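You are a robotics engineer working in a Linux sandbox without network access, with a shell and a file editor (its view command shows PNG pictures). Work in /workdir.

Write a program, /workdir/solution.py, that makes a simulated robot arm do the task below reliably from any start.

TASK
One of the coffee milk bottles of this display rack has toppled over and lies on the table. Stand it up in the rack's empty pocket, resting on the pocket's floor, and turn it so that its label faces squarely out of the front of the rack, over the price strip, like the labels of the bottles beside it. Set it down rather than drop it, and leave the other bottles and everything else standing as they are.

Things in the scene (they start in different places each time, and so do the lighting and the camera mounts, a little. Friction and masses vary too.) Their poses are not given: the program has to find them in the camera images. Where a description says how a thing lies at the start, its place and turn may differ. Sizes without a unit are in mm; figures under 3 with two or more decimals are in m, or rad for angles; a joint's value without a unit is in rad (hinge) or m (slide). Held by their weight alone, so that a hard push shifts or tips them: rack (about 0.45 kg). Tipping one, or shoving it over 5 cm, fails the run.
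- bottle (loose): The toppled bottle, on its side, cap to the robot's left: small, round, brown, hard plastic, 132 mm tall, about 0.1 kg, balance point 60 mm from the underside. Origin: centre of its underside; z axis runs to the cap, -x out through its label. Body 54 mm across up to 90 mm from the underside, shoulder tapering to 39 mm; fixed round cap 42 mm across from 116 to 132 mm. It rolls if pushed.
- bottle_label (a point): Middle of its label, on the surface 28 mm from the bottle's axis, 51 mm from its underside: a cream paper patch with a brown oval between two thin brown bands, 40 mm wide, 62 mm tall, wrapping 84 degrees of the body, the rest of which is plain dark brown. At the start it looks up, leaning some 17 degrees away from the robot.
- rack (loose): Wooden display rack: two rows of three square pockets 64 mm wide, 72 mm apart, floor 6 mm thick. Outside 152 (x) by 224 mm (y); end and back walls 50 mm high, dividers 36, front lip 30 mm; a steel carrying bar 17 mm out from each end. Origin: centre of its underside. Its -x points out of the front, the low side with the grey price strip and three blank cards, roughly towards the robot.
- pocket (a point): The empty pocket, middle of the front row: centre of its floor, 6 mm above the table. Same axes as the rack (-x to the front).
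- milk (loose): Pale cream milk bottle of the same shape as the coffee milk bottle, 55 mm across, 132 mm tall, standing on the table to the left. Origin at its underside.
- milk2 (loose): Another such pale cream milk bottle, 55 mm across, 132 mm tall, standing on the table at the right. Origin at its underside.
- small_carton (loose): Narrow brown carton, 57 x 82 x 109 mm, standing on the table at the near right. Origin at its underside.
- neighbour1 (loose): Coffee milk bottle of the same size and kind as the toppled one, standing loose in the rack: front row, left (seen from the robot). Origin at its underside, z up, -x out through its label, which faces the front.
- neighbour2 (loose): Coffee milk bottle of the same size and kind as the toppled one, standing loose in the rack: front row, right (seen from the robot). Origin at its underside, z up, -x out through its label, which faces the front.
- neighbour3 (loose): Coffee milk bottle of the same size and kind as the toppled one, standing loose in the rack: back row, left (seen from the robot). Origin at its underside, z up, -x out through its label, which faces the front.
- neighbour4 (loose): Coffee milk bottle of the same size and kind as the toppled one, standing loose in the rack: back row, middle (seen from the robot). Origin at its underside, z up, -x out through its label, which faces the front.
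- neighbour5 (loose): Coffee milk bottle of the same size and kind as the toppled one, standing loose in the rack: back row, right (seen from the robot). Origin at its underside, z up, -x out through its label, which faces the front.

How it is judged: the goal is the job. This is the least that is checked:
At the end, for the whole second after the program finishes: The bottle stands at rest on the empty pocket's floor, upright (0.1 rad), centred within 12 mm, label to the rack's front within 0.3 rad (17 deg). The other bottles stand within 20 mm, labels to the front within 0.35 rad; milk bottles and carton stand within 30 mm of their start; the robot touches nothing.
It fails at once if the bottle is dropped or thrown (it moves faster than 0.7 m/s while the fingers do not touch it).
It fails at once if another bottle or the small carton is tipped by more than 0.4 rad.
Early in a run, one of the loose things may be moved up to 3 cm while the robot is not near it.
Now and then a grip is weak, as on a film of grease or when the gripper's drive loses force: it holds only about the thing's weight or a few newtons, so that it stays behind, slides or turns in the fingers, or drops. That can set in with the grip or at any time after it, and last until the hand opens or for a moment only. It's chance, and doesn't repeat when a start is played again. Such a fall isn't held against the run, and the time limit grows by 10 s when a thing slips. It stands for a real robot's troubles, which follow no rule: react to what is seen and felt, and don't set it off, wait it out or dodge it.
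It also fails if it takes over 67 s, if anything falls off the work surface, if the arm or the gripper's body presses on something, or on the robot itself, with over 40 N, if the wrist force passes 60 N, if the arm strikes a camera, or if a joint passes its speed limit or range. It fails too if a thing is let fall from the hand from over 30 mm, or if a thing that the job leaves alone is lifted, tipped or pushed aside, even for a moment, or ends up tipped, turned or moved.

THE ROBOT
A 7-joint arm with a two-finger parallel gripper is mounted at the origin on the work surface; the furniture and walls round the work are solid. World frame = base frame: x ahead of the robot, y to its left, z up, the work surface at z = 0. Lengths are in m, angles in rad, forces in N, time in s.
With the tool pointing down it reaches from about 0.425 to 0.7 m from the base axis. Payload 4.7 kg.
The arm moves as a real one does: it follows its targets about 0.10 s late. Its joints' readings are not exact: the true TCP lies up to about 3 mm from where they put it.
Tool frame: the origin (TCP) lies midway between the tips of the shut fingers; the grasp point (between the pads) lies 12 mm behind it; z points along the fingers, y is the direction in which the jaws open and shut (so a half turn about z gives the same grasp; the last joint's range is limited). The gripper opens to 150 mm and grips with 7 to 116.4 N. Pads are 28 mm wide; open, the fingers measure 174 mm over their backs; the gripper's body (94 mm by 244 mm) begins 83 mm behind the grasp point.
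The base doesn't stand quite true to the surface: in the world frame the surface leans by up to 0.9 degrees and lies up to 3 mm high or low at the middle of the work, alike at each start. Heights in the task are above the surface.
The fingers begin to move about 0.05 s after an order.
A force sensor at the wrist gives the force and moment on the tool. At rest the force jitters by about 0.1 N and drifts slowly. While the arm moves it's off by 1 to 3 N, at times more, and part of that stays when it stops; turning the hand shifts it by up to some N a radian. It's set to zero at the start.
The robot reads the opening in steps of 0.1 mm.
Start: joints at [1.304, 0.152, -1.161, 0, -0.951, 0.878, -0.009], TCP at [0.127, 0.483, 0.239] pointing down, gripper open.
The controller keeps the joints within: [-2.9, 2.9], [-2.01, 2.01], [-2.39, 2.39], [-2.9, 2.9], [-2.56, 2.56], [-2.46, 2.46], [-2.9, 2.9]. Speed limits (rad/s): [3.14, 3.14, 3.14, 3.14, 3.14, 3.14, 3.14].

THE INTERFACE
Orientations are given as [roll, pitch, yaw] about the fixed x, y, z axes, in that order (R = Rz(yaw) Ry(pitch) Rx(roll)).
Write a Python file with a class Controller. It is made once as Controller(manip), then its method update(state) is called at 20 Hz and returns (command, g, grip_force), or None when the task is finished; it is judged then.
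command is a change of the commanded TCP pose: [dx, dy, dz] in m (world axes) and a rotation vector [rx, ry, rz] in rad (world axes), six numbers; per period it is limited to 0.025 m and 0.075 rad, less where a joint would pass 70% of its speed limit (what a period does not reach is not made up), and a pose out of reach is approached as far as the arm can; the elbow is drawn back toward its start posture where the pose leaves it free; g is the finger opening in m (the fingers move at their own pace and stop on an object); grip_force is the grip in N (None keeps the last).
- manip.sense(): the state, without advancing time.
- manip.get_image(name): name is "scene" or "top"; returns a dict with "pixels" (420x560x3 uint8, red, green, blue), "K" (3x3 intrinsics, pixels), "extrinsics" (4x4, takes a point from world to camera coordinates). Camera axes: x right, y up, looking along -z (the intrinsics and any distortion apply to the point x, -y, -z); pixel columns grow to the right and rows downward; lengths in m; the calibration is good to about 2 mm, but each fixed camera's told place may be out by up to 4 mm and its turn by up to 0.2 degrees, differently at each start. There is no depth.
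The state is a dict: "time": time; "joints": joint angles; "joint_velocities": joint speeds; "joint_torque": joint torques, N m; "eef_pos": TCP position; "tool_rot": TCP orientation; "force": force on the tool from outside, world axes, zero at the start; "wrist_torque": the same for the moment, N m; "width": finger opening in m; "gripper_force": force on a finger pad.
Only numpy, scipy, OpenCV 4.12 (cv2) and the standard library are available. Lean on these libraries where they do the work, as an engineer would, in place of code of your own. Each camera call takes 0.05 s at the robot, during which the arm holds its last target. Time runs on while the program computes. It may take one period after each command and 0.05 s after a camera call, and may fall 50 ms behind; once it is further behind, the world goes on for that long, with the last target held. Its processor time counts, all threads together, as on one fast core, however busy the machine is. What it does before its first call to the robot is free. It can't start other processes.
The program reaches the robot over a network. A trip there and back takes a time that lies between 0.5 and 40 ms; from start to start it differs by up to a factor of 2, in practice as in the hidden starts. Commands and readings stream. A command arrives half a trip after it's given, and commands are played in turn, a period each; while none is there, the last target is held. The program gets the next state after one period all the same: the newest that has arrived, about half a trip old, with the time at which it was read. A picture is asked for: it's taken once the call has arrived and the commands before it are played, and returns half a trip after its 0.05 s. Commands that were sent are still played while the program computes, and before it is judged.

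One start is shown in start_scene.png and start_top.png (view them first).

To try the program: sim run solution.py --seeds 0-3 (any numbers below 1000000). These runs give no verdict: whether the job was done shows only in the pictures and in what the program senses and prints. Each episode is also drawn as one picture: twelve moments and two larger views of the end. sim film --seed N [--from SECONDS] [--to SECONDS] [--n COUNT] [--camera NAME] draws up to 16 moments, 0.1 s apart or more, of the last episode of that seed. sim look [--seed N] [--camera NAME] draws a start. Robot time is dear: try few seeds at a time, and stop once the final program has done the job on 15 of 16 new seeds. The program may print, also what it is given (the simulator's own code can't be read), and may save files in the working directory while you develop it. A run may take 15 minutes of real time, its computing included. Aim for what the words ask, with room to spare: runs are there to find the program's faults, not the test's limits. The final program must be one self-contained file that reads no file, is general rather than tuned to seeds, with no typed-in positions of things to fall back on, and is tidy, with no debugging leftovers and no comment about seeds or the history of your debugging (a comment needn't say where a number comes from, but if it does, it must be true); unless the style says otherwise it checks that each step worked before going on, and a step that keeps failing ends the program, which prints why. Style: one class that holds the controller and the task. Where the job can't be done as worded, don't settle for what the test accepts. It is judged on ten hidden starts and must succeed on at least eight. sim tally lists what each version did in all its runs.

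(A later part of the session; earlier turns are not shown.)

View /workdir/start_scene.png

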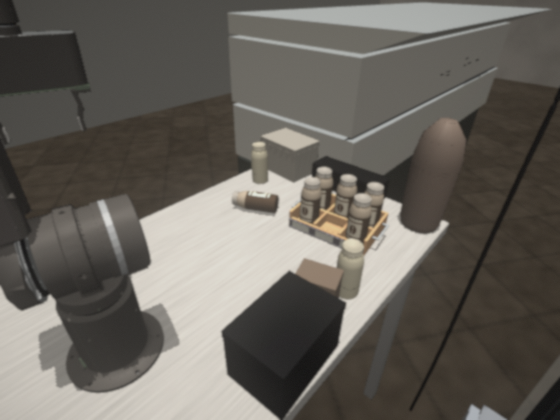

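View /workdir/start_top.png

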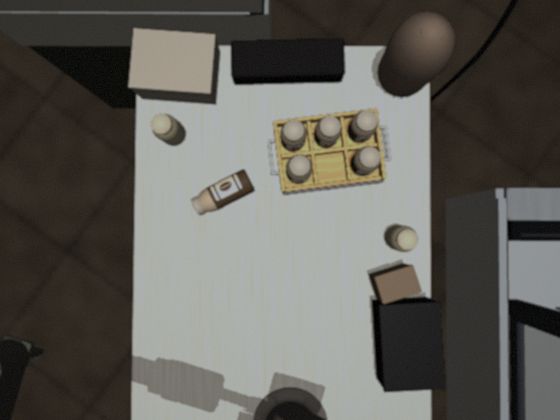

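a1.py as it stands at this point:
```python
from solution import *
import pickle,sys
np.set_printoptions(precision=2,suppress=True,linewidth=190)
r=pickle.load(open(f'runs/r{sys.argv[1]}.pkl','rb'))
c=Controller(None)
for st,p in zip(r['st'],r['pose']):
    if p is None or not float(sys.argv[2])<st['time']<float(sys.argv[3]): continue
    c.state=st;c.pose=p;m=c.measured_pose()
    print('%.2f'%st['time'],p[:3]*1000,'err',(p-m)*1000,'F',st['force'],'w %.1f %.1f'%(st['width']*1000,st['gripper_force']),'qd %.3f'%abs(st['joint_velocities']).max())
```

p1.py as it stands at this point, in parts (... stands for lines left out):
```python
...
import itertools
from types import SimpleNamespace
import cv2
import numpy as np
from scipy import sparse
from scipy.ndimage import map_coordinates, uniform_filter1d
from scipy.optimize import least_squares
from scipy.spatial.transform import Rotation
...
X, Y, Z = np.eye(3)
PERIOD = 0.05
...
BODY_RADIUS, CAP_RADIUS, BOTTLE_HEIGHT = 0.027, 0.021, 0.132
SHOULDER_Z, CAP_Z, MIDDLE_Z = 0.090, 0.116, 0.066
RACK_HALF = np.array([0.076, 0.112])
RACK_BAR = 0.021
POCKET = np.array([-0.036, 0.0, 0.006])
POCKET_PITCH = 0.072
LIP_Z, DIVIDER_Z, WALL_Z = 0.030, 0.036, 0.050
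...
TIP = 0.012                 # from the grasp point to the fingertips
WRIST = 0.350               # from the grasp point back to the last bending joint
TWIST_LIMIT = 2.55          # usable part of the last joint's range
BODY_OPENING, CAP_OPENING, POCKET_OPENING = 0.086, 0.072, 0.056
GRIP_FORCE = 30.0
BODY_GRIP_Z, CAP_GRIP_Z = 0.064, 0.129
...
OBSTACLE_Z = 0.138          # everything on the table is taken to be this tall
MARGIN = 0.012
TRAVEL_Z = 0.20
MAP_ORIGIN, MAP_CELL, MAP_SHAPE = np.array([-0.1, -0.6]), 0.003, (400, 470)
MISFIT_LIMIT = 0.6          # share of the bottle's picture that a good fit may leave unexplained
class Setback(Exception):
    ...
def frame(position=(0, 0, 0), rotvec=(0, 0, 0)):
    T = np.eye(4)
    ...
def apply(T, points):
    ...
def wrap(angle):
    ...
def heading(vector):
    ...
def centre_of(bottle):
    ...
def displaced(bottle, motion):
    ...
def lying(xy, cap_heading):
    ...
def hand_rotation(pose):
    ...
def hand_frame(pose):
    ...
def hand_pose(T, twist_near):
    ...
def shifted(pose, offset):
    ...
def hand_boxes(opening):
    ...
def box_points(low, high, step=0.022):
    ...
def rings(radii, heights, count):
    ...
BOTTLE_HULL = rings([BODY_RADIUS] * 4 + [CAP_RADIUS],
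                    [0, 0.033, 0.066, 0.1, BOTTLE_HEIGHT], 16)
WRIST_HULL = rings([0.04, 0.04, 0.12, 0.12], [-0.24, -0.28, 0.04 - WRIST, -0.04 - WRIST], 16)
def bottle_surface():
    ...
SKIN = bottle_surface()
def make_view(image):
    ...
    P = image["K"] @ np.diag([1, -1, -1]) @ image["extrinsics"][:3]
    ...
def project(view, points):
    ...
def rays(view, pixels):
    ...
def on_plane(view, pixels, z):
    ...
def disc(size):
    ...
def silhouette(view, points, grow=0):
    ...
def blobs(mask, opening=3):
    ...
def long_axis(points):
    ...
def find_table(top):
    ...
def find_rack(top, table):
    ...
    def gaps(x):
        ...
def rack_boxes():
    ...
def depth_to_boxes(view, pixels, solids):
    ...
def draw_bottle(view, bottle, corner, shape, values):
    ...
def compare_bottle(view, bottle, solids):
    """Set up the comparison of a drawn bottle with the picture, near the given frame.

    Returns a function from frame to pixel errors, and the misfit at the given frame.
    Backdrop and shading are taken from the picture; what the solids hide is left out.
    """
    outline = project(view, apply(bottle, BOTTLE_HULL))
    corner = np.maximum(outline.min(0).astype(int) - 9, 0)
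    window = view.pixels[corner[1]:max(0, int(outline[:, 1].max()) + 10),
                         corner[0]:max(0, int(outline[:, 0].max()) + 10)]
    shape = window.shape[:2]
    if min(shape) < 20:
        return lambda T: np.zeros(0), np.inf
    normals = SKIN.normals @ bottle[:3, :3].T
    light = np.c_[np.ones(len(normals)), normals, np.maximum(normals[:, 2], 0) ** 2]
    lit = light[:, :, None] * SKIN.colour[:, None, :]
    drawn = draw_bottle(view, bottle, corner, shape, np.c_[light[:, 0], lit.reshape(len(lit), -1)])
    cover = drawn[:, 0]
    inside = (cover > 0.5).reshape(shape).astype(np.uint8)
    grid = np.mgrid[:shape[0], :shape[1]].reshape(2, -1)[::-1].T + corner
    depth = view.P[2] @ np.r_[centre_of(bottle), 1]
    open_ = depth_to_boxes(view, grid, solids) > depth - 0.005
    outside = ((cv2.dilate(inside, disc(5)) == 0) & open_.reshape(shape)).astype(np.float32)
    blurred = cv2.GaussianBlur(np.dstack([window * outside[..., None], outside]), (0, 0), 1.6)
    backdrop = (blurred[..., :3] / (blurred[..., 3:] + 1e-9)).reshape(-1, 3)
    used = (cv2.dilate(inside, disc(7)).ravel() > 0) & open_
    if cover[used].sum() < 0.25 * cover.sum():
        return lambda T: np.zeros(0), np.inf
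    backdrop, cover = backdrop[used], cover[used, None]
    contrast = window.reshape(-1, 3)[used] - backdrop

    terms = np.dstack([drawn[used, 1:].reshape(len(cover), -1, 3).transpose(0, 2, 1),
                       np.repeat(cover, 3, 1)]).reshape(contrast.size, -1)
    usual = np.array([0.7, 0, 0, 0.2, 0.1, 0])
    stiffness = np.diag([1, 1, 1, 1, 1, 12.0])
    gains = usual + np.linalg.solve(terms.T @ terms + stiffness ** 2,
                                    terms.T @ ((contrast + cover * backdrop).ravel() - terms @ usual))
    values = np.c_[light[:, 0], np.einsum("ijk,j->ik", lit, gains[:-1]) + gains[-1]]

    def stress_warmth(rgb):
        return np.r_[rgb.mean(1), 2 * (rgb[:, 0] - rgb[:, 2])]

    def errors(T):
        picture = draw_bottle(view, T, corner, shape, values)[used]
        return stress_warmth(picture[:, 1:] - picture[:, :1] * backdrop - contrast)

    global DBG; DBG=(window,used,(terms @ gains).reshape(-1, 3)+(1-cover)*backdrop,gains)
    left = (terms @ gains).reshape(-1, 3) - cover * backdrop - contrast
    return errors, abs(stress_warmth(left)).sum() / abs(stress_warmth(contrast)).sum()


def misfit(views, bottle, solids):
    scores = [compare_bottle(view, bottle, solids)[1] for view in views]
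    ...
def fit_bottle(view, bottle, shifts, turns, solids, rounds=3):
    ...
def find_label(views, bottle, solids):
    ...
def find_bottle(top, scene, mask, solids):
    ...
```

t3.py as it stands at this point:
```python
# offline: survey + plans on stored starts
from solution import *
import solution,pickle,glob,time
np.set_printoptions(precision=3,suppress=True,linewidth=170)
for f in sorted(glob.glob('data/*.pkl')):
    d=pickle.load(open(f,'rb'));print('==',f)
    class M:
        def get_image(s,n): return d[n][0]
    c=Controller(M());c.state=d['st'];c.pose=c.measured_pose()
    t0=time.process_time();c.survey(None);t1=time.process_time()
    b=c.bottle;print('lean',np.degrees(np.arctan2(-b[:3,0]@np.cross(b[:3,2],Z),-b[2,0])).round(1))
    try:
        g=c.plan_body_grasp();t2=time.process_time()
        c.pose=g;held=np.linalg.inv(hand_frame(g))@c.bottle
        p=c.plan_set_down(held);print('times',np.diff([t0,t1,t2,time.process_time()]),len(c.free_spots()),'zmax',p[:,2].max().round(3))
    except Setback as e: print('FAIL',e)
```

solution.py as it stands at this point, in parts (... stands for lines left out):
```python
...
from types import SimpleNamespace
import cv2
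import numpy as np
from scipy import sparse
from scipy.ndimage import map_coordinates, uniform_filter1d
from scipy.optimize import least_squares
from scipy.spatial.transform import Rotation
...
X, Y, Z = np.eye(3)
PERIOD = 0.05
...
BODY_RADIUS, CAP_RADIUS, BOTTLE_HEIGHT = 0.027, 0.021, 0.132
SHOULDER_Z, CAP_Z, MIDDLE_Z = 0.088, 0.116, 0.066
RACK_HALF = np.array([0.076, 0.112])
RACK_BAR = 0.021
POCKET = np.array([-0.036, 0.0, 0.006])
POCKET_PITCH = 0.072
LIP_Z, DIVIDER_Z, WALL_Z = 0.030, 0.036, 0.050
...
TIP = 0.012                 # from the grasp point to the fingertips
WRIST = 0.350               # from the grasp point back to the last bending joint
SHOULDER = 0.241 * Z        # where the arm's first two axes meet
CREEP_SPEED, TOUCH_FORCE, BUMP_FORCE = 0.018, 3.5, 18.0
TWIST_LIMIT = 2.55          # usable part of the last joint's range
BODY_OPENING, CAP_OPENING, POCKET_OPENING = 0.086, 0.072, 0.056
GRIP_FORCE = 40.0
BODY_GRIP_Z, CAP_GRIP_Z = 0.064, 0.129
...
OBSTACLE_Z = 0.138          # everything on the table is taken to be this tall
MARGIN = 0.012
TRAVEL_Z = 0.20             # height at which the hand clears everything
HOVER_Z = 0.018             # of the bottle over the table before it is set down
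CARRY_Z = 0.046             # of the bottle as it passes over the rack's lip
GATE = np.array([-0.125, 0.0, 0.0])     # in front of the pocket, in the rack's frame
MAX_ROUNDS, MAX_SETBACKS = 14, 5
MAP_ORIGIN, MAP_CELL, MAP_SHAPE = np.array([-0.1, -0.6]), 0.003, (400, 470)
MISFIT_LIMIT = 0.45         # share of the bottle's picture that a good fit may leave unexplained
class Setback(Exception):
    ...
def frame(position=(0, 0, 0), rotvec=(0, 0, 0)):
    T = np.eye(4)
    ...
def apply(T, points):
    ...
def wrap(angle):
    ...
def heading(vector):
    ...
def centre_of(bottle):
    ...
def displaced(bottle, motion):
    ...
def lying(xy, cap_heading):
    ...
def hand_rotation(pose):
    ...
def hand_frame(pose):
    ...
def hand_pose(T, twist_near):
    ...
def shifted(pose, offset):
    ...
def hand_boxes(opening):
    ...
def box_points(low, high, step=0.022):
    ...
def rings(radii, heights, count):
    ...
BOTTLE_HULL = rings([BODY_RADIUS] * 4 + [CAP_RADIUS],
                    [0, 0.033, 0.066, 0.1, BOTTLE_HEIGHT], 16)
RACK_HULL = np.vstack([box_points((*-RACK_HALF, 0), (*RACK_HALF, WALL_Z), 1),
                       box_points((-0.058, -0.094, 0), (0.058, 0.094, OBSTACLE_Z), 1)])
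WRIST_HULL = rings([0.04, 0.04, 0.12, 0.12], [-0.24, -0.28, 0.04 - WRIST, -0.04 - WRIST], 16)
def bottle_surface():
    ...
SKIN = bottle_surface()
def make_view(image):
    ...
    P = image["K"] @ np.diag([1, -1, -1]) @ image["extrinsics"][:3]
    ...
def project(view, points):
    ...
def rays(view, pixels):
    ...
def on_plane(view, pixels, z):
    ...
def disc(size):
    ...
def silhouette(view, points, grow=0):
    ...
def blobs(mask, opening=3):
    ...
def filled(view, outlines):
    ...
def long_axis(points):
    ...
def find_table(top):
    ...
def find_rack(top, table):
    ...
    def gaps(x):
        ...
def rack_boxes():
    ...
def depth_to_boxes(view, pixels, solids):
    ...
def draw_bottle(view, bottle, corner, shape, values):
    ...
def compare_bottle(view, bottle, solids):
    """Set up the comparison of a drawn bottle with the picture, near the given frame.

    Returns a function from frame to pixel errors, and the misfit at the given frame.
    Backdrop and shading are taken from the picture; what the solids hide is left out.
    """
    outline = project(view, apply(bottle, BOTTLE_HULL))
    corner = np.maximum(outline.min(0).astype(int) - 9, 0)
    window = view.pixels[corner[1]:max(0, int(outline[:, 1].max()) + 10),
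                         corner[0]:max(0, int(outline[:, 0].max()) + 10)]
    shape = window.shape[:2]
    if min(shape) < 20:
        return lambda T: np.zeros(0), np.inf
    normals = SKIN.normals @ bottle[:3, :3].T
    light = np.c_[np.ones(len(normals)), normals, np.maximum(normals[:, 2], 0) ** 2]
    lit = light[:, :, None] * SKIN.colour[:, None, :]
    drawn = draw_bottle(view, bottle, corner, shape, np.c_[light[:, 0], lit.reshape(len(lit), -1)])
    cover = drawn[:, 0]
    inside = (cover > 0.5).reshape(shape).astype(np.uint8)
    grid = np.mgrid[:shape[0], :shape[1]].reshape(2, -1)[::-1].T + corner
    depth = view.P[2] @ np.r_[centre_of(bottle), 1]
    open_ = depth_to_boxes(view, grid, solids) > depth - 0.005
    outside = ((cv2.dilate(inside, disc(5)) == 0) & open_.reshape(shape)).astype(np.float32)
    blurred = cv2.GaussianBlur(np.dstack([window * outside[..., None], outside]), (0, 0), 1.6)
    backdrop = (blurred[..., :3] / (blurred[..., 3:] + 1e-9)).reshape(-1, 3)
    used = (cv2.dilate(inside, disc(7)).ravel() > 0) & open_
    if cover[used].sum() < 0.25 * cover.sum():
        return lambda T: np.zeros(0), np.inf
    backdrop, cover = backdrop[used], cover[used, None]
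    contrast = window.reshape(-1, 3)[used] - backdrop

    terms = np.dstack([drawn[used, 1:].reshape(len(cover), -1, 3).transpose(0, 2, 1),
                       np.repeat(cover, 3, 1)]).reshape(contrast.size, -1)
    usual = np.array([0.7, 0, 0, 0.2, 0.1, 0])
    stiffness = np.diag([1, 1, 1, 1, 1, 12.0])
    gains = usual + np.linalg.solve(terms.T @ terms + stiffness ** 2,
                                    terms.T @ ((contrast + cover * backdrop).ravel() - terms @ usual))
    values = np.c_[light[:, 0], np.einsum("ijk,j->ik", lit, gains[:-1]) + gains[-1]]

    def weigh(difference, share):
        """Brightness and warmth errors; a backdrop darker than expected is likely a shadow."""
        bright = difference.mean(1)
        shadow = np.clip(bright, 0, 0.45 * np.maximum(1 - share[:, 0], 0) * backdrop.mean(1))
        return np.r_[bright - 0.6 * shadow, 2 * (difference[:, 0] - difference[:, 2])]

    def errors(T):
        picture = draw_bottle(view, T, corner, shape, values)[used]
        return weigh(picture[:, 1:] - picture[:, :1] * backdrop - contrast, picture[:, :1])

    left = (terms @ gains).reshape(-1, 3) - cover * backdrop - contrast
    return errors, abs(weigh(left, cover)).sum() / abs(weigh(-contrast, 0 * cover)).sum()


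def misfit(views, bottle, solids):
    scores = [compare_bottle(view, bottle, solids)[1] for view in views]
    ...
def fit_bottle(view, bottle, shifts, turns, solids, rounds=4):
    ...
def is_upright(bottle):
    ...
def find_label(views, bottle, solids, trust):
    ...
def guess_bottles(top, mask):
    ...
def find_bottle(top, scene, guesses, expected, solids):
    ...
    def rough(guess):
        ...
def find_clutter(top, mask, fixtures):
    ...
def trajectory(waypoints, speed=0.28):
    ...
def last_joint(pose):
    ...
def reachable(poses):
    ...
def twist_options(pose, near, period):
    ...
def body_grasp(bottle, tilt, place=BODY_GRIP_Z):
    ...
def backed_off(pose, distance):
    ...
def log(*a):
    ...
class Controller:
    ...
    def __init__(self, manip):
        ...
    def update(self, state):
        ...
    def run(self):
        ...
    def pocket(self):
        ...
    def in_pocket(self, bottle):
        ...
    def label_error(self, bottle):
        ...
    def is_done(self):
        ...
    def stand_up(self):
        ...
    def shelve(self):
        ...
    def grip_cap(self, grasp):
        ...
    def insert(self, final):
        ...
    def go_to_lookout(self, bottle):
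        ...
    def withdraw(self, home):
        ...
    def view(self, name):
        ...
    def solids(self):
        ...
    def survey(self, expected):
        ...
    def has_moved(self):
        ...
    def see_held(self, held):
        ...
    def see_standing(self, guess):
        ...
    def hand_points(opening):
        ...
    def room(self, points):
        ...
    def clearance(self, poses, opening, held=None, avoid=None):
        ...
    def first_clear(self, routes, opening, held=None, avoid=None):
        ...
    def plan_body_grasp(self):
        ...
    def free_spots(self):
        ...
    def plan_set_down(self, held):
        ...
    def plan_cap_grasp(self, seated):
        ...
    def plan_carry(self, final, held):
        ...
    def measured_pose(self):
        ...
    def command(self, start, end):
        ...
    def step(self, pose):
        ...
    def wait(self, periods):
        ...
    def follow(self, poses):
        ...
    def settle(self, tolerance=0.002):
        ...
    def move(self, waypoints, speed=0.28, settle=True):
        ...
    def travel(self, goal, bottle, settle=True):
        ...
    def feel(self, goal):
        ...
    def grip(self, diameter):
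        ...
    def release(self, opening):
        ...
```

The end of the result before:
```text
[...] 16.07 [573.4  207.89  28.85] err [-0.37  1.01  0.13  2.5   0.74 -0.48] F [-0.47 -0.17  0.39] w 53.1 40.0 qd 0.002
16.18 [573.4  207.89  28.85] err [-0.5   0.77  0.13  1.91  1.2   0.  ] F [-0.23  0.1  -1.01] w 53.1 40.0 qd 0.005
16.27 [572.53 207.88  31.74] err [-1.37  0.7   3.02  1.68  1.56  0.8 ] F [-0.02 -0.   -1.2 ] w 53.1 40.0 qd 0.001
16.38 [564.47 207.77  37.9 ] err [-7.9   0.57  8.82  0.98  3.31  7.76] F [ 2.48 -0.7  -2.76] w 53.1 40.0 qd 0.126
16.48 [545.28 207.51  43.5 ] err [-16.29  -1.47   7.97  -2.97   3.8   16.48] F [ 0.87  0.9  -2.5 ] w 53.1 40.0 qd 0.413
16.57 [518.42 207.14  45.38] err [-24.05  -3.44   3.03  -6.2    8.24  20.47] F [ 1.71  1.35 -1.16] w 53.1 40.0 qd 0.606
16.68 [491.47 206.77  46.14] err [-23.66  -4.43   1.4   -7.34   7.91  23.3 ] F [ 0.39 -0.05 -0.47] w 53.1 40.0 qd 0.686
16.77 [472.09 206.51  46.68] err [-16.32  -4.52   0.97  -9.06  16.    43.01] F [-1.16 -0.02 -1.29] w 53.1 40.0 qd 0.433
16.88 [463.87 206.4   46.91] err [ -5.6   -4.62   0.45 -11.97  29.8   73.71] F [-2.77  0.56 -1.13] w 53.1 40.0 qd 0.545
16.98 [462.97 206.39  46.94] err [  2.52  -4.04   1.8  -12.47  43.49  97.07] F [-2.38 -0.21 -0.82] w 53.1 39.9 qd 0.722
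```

```bash
cd /workdir; cat > a2.py <<'E'
from solution import *
import pickle,sys
np.set_printoptions(precision=1,suppress=True,linewidth=190)
for k in sys.argv[1:]:
  r=pickle.load(open(f'runs/r{k}.pkl','rb'));print(k)
  c=Controller(None);last=0
  for st,p in zip(r['st'],r['pose']):
    if p is None: continue
    c.state=st;c.pose=p;m=c.measured_pose()
    if st['time']-last>.3: print('%.2f'%st['time'],'gap %.2f'%(st['time']-last),p[:3]*1000,'err',(p-m)*1000)
    last=st['time']
E
python3 a2.py 85239 39534 52798 32450; python3 a1.py 32450 0 1.5;  python3 a1.py 32450 26 29 | awk 'NR%2'; python3 a1.py 39534 24 26.5
```

```text
85239
0.68 gap 0.68 [126.2 481.1 246.6] err [-0.  -0.1 -0.1 -0.3  0.1 -0. ]
3.43 gap 0.80 [420. 360. 200.] err [ -3.   -0.7  -4.  -13.1   2.9   0.8]
10.82 gap 0.84 [276.2 451.1 246.6] err [ 1.3  0.1  0.7 -0.1 -1.7 -1. ]
23.10 gap 0.93 [420.  354.7 200. ] err [-3.6  4.3 -0.3 -0.2 -7.  10.1]
34.94 gap 0.53 [420.  255.5 200. ] err [ 0.1  1.7  0.1 -2.5 -0.4  0.3]
39534
0.70 gap 0.70 [126.2 481.1 246.6] err [-0.  -0.1 -0.1 -0.3  0.1  0. ]
3.64 gap 0.99 [420. 360. 200.] err [ -4.8   1.8  -4.1 -13.2  -3.1   6.9]
7.51 gap 0.87 [276.2 451.1 246.6] err [-0.4 -1.  -1.3 -2.   2.8 -1.8]
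20.06 gap 0.70 [420.  273.6 200. ] err [-0.9  1.2  0.2  1.   1.  -5.5]
52798
0.86 gap 0.86 [126.2 481.1 246.6] err [-0.  -0.1 -0.2 -0.3  0.1 -0. ]
3.95 gap 1.04 [420.  248.4 200. ] err [ -2.2  -1.4  -4.  -14.1  -1.8   1.2]
15.07 gap 0.97 [420.  201.9 200. ] err [-0.5  0.4 -0.4 -1.6  1.1  1.2]
26.54 gap 0.62 [420.  175.8 200. ] err [ 0.1 -0.3  0.1  1.2 -3.1 -0.2]
32450
0.68 gap 0.68 [126.2 481.1 246.6] err [-0.  -0.1 -0.1 -0.3  0.1 -0. ]
3.50 gap 0.88 [420. 360. 200.] err [ -3.9   0.5  -4.1 -13.7  -2.5   4.7]
7.56 gap 0.86 [420. 360. 200.] err [-3.1  1.3 -0.1 -0.4 -2.5  6.1]
19.07 gap 0.57 [420. 217. 200.] err [ 0.6  0.6  1.4  0.   0.7 -6.2]
0.68 [126.21 481.14 246.61] err [-0.03 -0.1  -0.15 -0.31  0.1  -0.  ] F [0.15 0.19 0.05] w 150.0 0.0 qd 0.002
0.72 [126.91 480.85 246.5 ] err [ 0.64 -0.39 -0.26 -2.16  0.09  0.99] F [ 0.11  0.09 -0.  ] w 150.0 0.0 qd 0.001
0.78 [128.99 479.99 246.17] err [ 2.75 -1.28 -0.72 -7.61  0.    3.39] F [-0.03  0.03 -0.59] w 150.0 0.0 qd 0.043
0.82 [133.16 478.27 245.51] err [  6.69  -3.31  -2.34 -18.97   0.07   5.02] F [-0.09 -0.38  0.6 ] w 150.0 0.0 qd 0.129
0.88 [139.41 475.69 244.52] err [ 11.8   -5.74  -4.4  -31.25   1.53   5.32] F [0.35 0.68 0.52] w 150.0 0.0 qd 0.226
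0.93 [147.75 472.26 243.2 ] err [ 18.39  -8.4   -5.72 -42.71   1.68   4.01] F [-4.14  1.99 -0.19] w 150.0 0.0 qd 0.380
0.97 [157.47 468.25 241.65] err [ 21.38 -10.11  -6.46 -52.03   1.77   5.02] F [-1.38 -1.25 -0.88] w 150.0 0.0 qd 0.510
1.02 [167.89 463.95 240.  ] err [ 21.94 -11.33  -6.79 -58.65   3.96   9.57] F [-0.31 -0.26  0.59] w 150.0 0.0 qd 0.526
1.07 [178.31 459.65 238.35] err [ 22.36 -13.07  -6.78 -64.44   5.14  11.19] F [0.5  1.22 2.11] w 150.0 0.0 qd 0.601
1.12 [188.73 455.36 236.69] err [ 21.63 -15.43  -6.46 -71.12   7.33  11.7 ] F [2.06 3.54 0.23] w 150.0 0.0 qd 0.619
1.18 [199.15 451.06 235.04] err [ 21.5  -15.14  -6.26 -70.46   7.37  12.07] F [-0.74  1.01  0.12] w 150.0 0.0 qd 0.626
1.23 [209.57 446.76 233.39] err [ 21.36 -15.15  -6.07 -70.4    7.45  11.98] F [ 0.64  0.17 -0.14] w 150.0 0.0 qd 0.632
1.27 [220.   442.47 231.73] err [ 21.34 -14.94  -5.9  -69.86   7.32  11.73] F [0.31 0.6  0.02] w 150.0 0.0 qd 0.635
1.32 [230.42 438.17 230.08] err [ 21.4  -14.49  -5.74 -68.72   6.95  11.48] F [ 1.07  0.52 -0.42] w 150.0 0.0 qd 0.638
1.38 [240.84 433.87 228.43] err [ 21.58 -13.88  -5.61 -67.16   6.32  11.18] F [ 2.06  0.29 -1.52] w 150.0 0.0 qd 0.640
1.43 [251.26 429.58 226.77] err [ 21.58 -13.8   -5.49 -66.82   6.21  10.76] F [ 2.06 -0.59 -0.67] w 150.0 0.0 qd 0.645
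1.48 [261.68 425.28 225.12] err [ 21.43 -14.01  -5.38 -67.31   6.47  10.31] F [ 0.85  0.13 -3.82] w 150.0 0.0 qd 0.648
26.02 [437.22 -52.46 174.53] err [ 3.16 -0.45  2.28 -0.89 -5.55  2.92] F [ 0.08  0.14 -0.83] w 41.1 40.0 qd 0.044
26.12 [444.47 -54.38 174.57] err [ 7.79 -1.81 -0.75 -0.41 -1.15  1.38] F [-2.    0.96  0.77] w 41.1 40.0 qd 0.177
26.23 [457.04 -57.7  174.64] err [12.59 -3.26 -1.91 -0.29 -0.07  0.45] F [-2.23  1.17 -1.23] w 41.1 40.0 qd 0.304
26.32 [471.54 -61.54 174.72] err [13.85 -3.62 -1.78 -0.09  1.21  0.57] F [-2.57  0.1  -2.24] w 41.1 40.0 qd 0.388
26.43 [486.04 -65.38 174.8 ] err [13.95 -3.64 -1.64 -0.07  1.3   0.7 ] F [-0.47  0.83 -1.01] w 41.1 40.0 qd 0.405
26.52 [500.47 -69.21 174.88] err [13.93 -3.61 -1.53 -0.1   1.02  0.75] F [-0.25 -0.24 -1.99] w 41.1 40.0 qd 0.420
26.62 [512.72 -72.45 174.95] err [11.9  -3.05 -1.42 -0.07  1.22  0.87] F [ 1.33  0.62 -0.56] w 41.1 40.0 qd 0.396
26.73 [519.58 -74.27 174.99] err [ 5.89 -1.53 -1.18  0.56  5.27  1.06] F [ 1.13  0.09 -0.71] w 41.1 40.0 qd 0.274
26.82 [521.32 -74.73 175.  ] err [-0.9   0.09 -1.31  1.44 10.86  0.93] F [ 2.35  0.09 -1.41] w 41.1 40.0 qd 0.122
26.93 [521.32 -74.73 175.  ] err [-1.01 -0.03 -1.15 -0.12  5.83  0.68] F [ 0.26  0.62 -1.12] w 41.1 40.0 qd 0.030
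27.02 [521.32 -74.73 175.  ] err [-0.94 -0.14 -1.26 -0.55  4.76  0.51] F [-0.04  0.44 -1.19] w 41.1 40.0 qd 0.009
27.12 [521.32 -74.73 175.  ] err [-0.82 -0.18 -1.13 -0.76  3.54  0.38] F [-0.09  0.99 -1.08] w 41.1 40.0 qd 0.020
27.23 [521.32 -74.73 175.  ] err [-0.3  -0.28 -0.29 -1.18  0.86  0.25] F [ 0.09  0.8  -1.26] w 41.1 40.0 qd 0.009
27.32 [521.32 -74.73 175.  ] err [-0.31 -0.29 -0.24 -1.22  0.71  0.23] F [ 0.53  0.86 -0.79] w 41.1 40.0 qd 0.004
27.43 [521.32 -74.73 173.23] err [-0.31 -0.26 -1.9  -1.22  0.49  0.25] F [ 0.33  0.71 -0.88] w 41.1 40.0 qd 0.003
27.52 [521.32 -74.73 171.45] err [-0.25 -0.25 -3.4  -1.29 -0.05  0.27] F [ 0.3   0.45 -0.94] w 41.1 40.0 qd 0.005
27.62 [521.32 -74.73 169.68] err [-0.75 -0.19 -4.91 -1.15  0.99  0.23] F [-0.09 -0.   -1.04] w 41.1 40.0 qd 0.032
27.73 [521.32 -74.73 167.91] err [-1.95 -0.01 -5.47 -0.63  4.35  0.22] F [ 0.6   0.03 -0.48] w 41.1 40.0 qd 0.059
27.82 [521.32 -74.73 166.13] err [-1.14 -0.15 -4.03 -0.98  2.21  0.22] F [-0.15  0.16 -0.38] w 41.1 40.0 qd 0.062
27.93 [521.32 -74.73 164.36] err [-0.62 -0.21 -3.08 -1.15  0.93  0.25] F [ 0.37  0.76 -0.51] w 41.1 40.0 qd 0.050
28.02 [521.32 -74.73 162.58] err [-0.42 -0.23 -2.54 -1.2   0.57  0.26] F [-0.04  0.58 -1.51] w 41.1 40.0 qd 0.046
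28.12 [521.32 -74.73 160.81] err [-0.28 -0.27 -2.21 -1.26  0.29  0.24] F [ 0.41  0.87 -1.13] w 41.1 40.0 qd 0.041
28.23 [521.32 -74.73 159.04] err [-0.21 -0.28 -2.04 -1.27  0.2   0.26] F [-0.15  0.57 -1.21] w 41.1 40.0 qd 0.037
28.32 [521.32 -74.73 157.26] err [-0.2  -0.28 -1.96 -1.27  0.19  0.26] F [ 0.26 -0.3  -0.88] w 41.1 40.0 qd 0.036
28.43 [521.32 -74.73 155.49] err [-0.18 -0.28 -1.9  -1.28  0.17  0.27] F [ 0.77  0.81 -0.58] w 41.1 40.0 qd 0.035
28.52 [521.32 -74.73 153.72] err [-0.1   0.21 -1.88 -0.24 -0.    0.41] F [-0.05  0.08 -1.29] w 41.1 40.0 qd 0.035
28.62 [521.32 -74.73 151.94] err [-0.1   0.23 -1.86 -0.08 -0.01  0.31] F [ 0.22  0.78 -0.89] w 41.1 40.0 qd 0.034
28.73 [521.32 -74.73 150.17] err [-0.1   0.21 -1.85 -0.1  -0.02  0.27] F [ 0.27  0.28 -0.61] w 41.1 40.0 qd 0.032
28.82 [521.32 -74.73 148.4 ] err [-0.1   0.23 -1.85 -0.08  0.    0.3 ] F [ 0.31  0.81 -1.36] w 41.1 40.0 qd 0.034
28.93 [521.32 -74.73 146.62] err [-0.1   0.26 -1.85 -0.06 -0.01  0.35] F [ 0.22  0.91 -0.91] w 41.1 40.0 qd 0.035
24.01 [400.71  94.58 131.04] err [-0.2  -0.38  3.3  -0.17  1.27 26.4 ] F [ 0.07 -0.35  0.7 ] w 41.2 40.0 qd 0.170
24.06 [400.71  94.58 132.04] err [ 0.09 -0.32  4.18  0.05  0.32 48.35] F [ 0.28 -0.24 -1.81] w 41.2 40.0 qd 0.342
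24.11 [400.71  94.58 133.04] err [ 0.78 -0.15  4.63  0.52 -1.72 73.89] F [ 0.51  0.17 -1.45] w 41.2 40.0 qd 0.529
24.16 [400.71  94.58 133.71] err [ 1.25 -0.04  4.49  0.91 -3.39 95.25] F [-0.15 -0.18 -1.63] w 41.2 40.0 qd 0.875
24.21 [400.71  94.58 134.04] err [  1.33  -0.03   4.15   1.02  -3.94 107.25] F [ 0.44 -0.74  0.07] w 41.2 40.0 qd 1.044
24.26 [400.71  94.58 134.04] err [  1.23  -0.05   3.65   1.02  -3.89 106.61] F [-0.47 -0.67 -1.77] w 41.2 40.0 qd 1.113
24.31 [400.71  94.58 134.04] err [ 1.19 -0.06  3.4   1.02 -3.9  92.99] F [-0.18 -0.68 -1.84] w 41.2 40.0 qd 1.075
24.36 [400.71  94.58 134.04] err [ 1.24 -0.04  3.36  1.07 -4.1  71.64] F [-1.09 -0.24 -1.79] w 41.2 40.0 qd 0.918
24.41 [400.71  94.58 134.04] err [ 1.33 -0.02  3.38  1.12 -4.33 46.55] F [-0.57 -0.53 -1.5 ] w 41.2 40.0 qd 0.721
24.46 [400.71  94.58 134.04] err [ 1.33 -0.02  3.36  1.12 -4.34 21.67] F [-0.25 -0.71 -0.92] w 41.2 40.0 qd 0.528
24.51 [400.71  94.58 134.04] err [ 1.35 -0.02  3.37  1.14 -4.39  7.3 ] F [-0.13 -0.62 -1.33] w 41.2 40.0 qd 0.200
24.56 [400.71  94.58 134.04] err [ 1.44 -0.01  3.37  1.18 -4.64  0.28] F [ 0.15 -0.69 -1.06] w 41.2 40.0 qd 0.087
24.61 [400.71  94.58 134.04] err [ 1.45 -0.    3.16  1.22 -4.84 -2.44] F [-0.18 -0.25 -1.75] w 41.2 40.0 qd 0.031
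24.66 [400.71  94.58 134.04] err [ 1.09 -0.09  2.74  1.04 -4.01 -3.37] F [ 0.06 -0.43 -1.06] w 41.2 40.0 qd 0.017
24.71 [400.71  94.58 134.04] err [ 0.79 -0.14  2.46  0.9  -3.36 -3.52] F [-0.32 -0.65 -1.37] w 41.2 40.0 qd 0.010
24.76 [400.71  94.58 134.04] err [ 0.64 -0.19  2.29  0.78 -3.05 -3.51] F [-0.29  0.01 -1.73] w 41.2 40.0 qd 0.011
24.81 [400.71  94.58 134.04] err [ 0.38  0.03  1.82  0.7  -2.48 -2.9 ] F [-0.08  0.05 -2.36] w 41.2 40.0 qd 0.025
24.86 [400.71  94.58 134.04] err [ 0.12  0.17  0.69  0.45 -1.38 -2.09] F [-0.42 -0.26 -0.85] w 41.2 40.0 qd 0.026
24.91 [400.71  94.58 134.04] err [-0.34  0.17 -0.05  0.09  0.23 -1.2 ] F [ 0.14  0.22 -1.01] w 41.2 40.0 qd 0.012
24.96 [400.71  94.58 134.04] err [-0.42  0.24 -0.32 -0.02  0.73 -0.59] F [ 0.01 -0.01 -1.39] w 41.2 40.0 qd 0.010
25.01 [400.71  94.58 134.04] err [-0.4   0.04 -0.47 -0.68  0.95 -0.11] F [-0.13  0.23 -1.39] w 41.2 40.0 qd 0.010
25.06 [400.71  94.58 133.23] err [-0.4  -0.15 -1.44 -1.15  1.21  0.07] F [-0.37 -0.01 -1.5 ] w 41.2 40.0 qd 0.007
25.11 [400.71  94.58 132.41] err [-0.46 -0.11 -2.34 -1.18  1.46  0.36] F [-0.04 -0.21 -1.53] w 41.2 40.0 qd 0.002
25.16 [400.71  94.58 131.59] err [-0.4  -0.11 -3.1  -1.17  1.3   0.49] F [-0.09 -0.   -1.62] w 41.2 40.0 qd 0.002
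25.21 [400.71  94.58 130.77] err [-0.41 -0.09 -3.93 -1.17  1.31  0.66] F [-0.15 -0.16 -1.61] w 41.2 40.0 qd 0.003
25.26 [400.71  94.58 129.95] err [-0.47 -0.1  -4.77 -1.21  1.51  0.74] F [-0.07 -0.24 -1.57] w 41.2 40.0 qd 0.017
25.31 [400.71  94.58 129.13] err [-0.69 -0.14 -5.55 -1.33  2.08  0.82] F [-0.17 -0.02 -2.09] w 41.2 40.0 qd 0.020
25.36 [400.71  94.58 128.32] err [-1.29 -0.29 -6.28 -1.74  3.92  0.87] F [-1.16 -0.65 -0.95] w 41.2 40.0 qd 0.056
25.41 [400.71  94.58 127.5 ] err [-2.19 -0.49 -6.28 -2.32  6.47  0.92] F [ 0.02  0.41 -1.15] w 41.2 40.0 qd 0.071
25.46 [400.71  94.58 126.68] err [-2.28 -0.5  -5.93 -2.48  7.19  0.97] F [-0.53 -0.21 -1.35] w 41.2 40.0 qd 0.057
25.51 [400.71  94.58 125.86] err [-1.9  -0.42 -5.57 -2.35  6.66  0.99] F [-0.58 -0.35 -0.68] w 41.2 40.0 qd 0.056
25.56 [400.71  94.58 125.04] err [-1.49 -0.33 -5.24 -2.21  6.01  1.02] F [-0.29 -0.58 -0.78] w 41.2 40.0 qd 0.051
25.61 [400.71  94.58 125.04] err [-1.31 -0.29 -4.2  -2.2   5.95  1.05] F [-0.28 -0.1  -1.33] w 41.2 40.0 qd 0.042
25.66 [400.71  94.58 125.04] err [-1.22 -0.26 -3.5  -2.21  5.99  1.08] F [-0.12 -0.29 -1.24] w 41.2 40.0 qd 0.023
25.71 [400.71  94.58 125.04] err [-1.19 -0.28 -3.19 -2.24  6.06  1.06] F [-0.38 -0.32 -1.06] w 41.2 40.0 qd 0.010
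25.94 [400.71  94.58 125.04] err [-1.79 -0.31 -2.71 -2.18  6.51  1.1 ] F [ 0.11 -0.82  4.66] w 41.2 40.0 qd 0.005
25.99 [401.09  94.47 125.58] err [-1.5  -0.44 -2.14 -2.17  6.53  0.4 ] F [ 0.2  -0.93  5.79] w 41.2 40.0 qd 0.006
26.04 [402.75  93.98 126.64] err [ 0.03 -0.93 -1.04 -2.18  6.5  -2.65] F [-0.3  -0.42  8.47] w 41.2 40.0 qd 0.014
26.09 [406.59  92.85 128.24] err [ 3.33 -1.82  0.63 -2.33  6.4  -8.15] F [-1.5  -0.28 16.76] w 41.2 40.0 qd 0.047
26.14 [413.11  90.93 129.84] err [  9.06  -3.55   2.18  -1.84   3.56 -17.43] F [-4.26  0.31 15.09] w 41.2 40.0 qd 0.158
26.19 [421.42  87.98 132.11] err [ 15.45  -6.71   4.21  -0.46  -1.65 -29.45] F [-5.55 -1.39 10.49] w 41.2 40.0 qd 0.272
26.24 [430.09  83.87 135.28] err [ 19.2  -11.5    7.29  -1.24  -4.53 -40.16] F [-4.99  7.14 -1.39] w 41.2 40.0 qd 0.374
26.29 [437.21  78.58 140.1 ] err [ 18.24 -12.74  11.31  -0.25  -4.96 -38.52] F [-0.36 -1.26 -5.03] w 41.2 40.0 qd 0.439
26.34 [441.79  72.46 146.52] err [ 14.78 -13.96  14.55  -0.48  -4.68 -32.35] F [ 0.27  0.37 -2.97] w 41.2 40.0 qd 0.474
26.39 [443.44  66.18 154.31] err [  8.33 -15.21  17.56  -1.49   0.32 -23.35] F [-0.39  0.28 -3.02] w 41.2 40.0 qd 0.429
26.44 [443.21  60.49 162.04] err [  1.26 -15.37  18.71  -2.59   7.37 -15.38] F [ 3.56  0.28 -1.45] w 41.2 40.0 qd 0.379
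26.49 [442.22  56.09 168.34] err [ -2.78 -13.38  17.16  -2.73   9.89  -8.66] F [0.64 0.91 0.94] w 41.2 40.0 qd 0.343
```

```bash
cd /workdir; cat > dbg.py <<'E'
import numpy as np,cv2,pickle,glob
np.set_printoptions(precision=3,suppress=True,linewidth=170)
src=open('solution.py').read().replace("    left = (terms","    global DBG; DBG=(window,used,(terms @ gains).reshape(-1, 3)+(1-cover)*backdrop,gains)\n    left = (terms")
exec(src)
def dbg(v,b,sol=[],W=56,H=76):
    m=compare_bottle(v,b,sol)[1];w,u,p,g=DBG
    q=w.reshape(-1,3).copy()*.5;q[u]=p;q=q.reshape(w.shape);e=(.5+2*(w-q))*u.reshape(w.shape[:2])[...,None]
    o=[]
    for x in(w,q,e):
        c=np.zeros((H,W,3));x=x[:H,:W];c[:x.shape[0],:x.shape[1]]=x;o.append(c)
    return cv2.resize(np.clip(np.hstack(o)[...,::-1]*190,0,255).astype(np.uint8),None,fx=3,fy=3,interpolation=cv2.INTER_NEAREST)
E
cat > t4.py <<'E'
from dbg import *
import dbg as D,sys
# replay runs, keep the standing fits
rows=[]
for k in sys.argv[1:]:
    r=pickle.load(open(f'runs/r{k}.pkl','rb'));ims=r['im']
    idx=[i for i,x in enumerate(ims) if x[0]=='top']
    class M:
        def get_image(s,n): s.i+=1; return ims[s.i-1][1]
    m=M();c=Controller(m);row=[]
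    def at(i): m.i=i;c.state=ims[i][2];c.pose=ims[i][3]
    D.log=lambda *a:None
    at(0);c.survey(None)
    i=idx[-2];at(i);c.survey(None);sol=c.solids()
    row+=[dbg(make_view(ims[i][1]),c.bottle,sol),dbg(make_view(ims[i+1][1]),c.side,sol)]
    at(idx[-1]-1);g=c.side@frame(rotvec=c.label_error(c.side)*Z);s=c.see_standing(g)
    row.append(dbg(make_view(ims[idx[-1]-1][1]),s,c.solids()))
    i=idx[-1];at(i);c.survey(c.pocket())
    row+=[dbg(make_view(ims[i+1][1]),c.side,c.solids())]
    rows.append(np.hstack(row))
cv2.imwrite('t.png',np.vstack(rows))
E
python3 t4.py 76363 85239 39534 52798 32450
cat > t5.py <<'E'
from dbg import *
E=[]
for f in sorted(glob.glob('data/*.pkl')):
    d=pickle.load(open(f,'rb'));top,sc=make_view(d['top'][0]),make_view(d['scene'][0])
    rack=find_rack(top,find_table(top)[0]);e=[]
    for j,col in((1,-1),(2,1)):
        b=rack@frame(POCKET+[0,col*.072,0]);sol=[(rack,np.delete(rack_boxes(),j,0))]
        t=fit_bottle(top,b,[X,Y],[],sol,6)
        s=fit_bottle(sc,t,[X,Y],[],sol,4);s=fit_bottle(sc,s,[X,Y],[Z],sol,6)
        e+=[*(np.linalg.inv(b)@t)[:2,3]*1000,np.degrees(wrap(heading(s[:3,0])-heading(b[:3,0]))),misfit([sc],s,sol)]
    E.append(e);print(f,np.array(e))
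print(np.median(E,0),np.std(E,0))
E
python3 t5.py
```

View /workdir/t.png

```text
data/s0.pkl [ 1.291  1.518 -2.949  0.347  2.935  2.272  3.577  0.24 ]
data/s1.pkl [ 0.486 -2.599 -2.386  0.228 -0.377 -0.815 -0.73   0.2  ]
data/s2.pkl [ 1.914 -1.817 -3.558  0.238 -0.544  0.324 -4.482  0.222]
data/s3.pkl [ 0.142  1.172 -2.383  0.338  0.92   1.593 -2.623  0.302]
data/s4.pkl [-0.398  2.279 -2.315  0.324 -0.442  0.816 -5.816  0.327]
data/s5.pkl [ 2.281 -0.606  1.026  0.312  1.323 -0.895 -2.864  0.291]
data/t10386.pkl [ 0.962  1.637  0.965  0.241  1.587 -1.12   4.517  0.27 ]
data/t10523.pkl [ 0.918 -2.361  3.329  0.204  2.442  0.829 -1.507  0.208]
data/t12679.pkl [ 1.341 -1.903  3.949  0.28   3.894 -0.062 -0.379  0.282]
data/t19637.pkl [ 1.603  0.397 -7.177  0.204  1.158  0.263  2.024  0.193]
data/t38205.pkl [-0.245 -1.683 -4.765  0.245  3.277 -0.889  0.188  0.2  ]
data/t3883.pkl [ 2.305 -0.185 -5.094  0.349  0.554  1.563  2.789  0.232]
data/t41913.pkl [ 0.269 -0.722 -4.794  0.139  1.013  0.407  3.019  0.157]
data/t42651.pkl [ 1.883  1.519  0.244  0.327 -0.306 -0.635 -7.704  0.391]
data/t55827.pkl [ 0.191  1.322 -0.88   0.278  0.273  0.913  0.856  0.298]
data/t60873.pkl [ 1.082 -0.14   0.019  0.244  0.893  1.589 -4.633  0.233]
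data/t61972.pkl [ 1.947  2.322  5.781  0.251 -1.441  2.756 -3.531  0.284]
data/t63326.pkl [-1.773 -0.434 -7.639  0.179  0.861  2.348  3.855  0.168]
data/t63406.pkl [ 1.46  -2.616  2.345  0.251 -0.484 -0.254  2.421  0.237]
data/t65222.pkl [ 2.813  0.68   0.942  0.245  0.126  2.368 -3.587  0.2  ]
data/t688.pkl [ 0.506  1.329  4.401  0.277  1.16  -1.501 -3.417  0.329]
data/t81655.pkl [-1.422  0.486  2.797  0.277  0.954 -2.353  1.533  0.274]
data/t89287.pkl [ 1.841  0.246  1.721  0.316  0.866  3.371 -4.967  0.361]
data/t92439.pkl [ 1.269 -0.023 -0.892  0.188 -0.218 -0.645  7.419  0.177]
[ 1.175  0.112 -0.431  0.251  0.88   0.366 -0.554  0.239] [1.12  1.496 3.579 0.055 1.268 1.461 3.76  0.061]
Traceback (most recent call last):
  File "/workdir/t4.py", line 14, in <module>
    i=idx[-2];at(i);c.survey(None);sol=c.solids()
                    ~~~~~~~~^^^^^^
  File "<string>", line 722, in survey
dbg.Setback: the bottle is not to be seen
```

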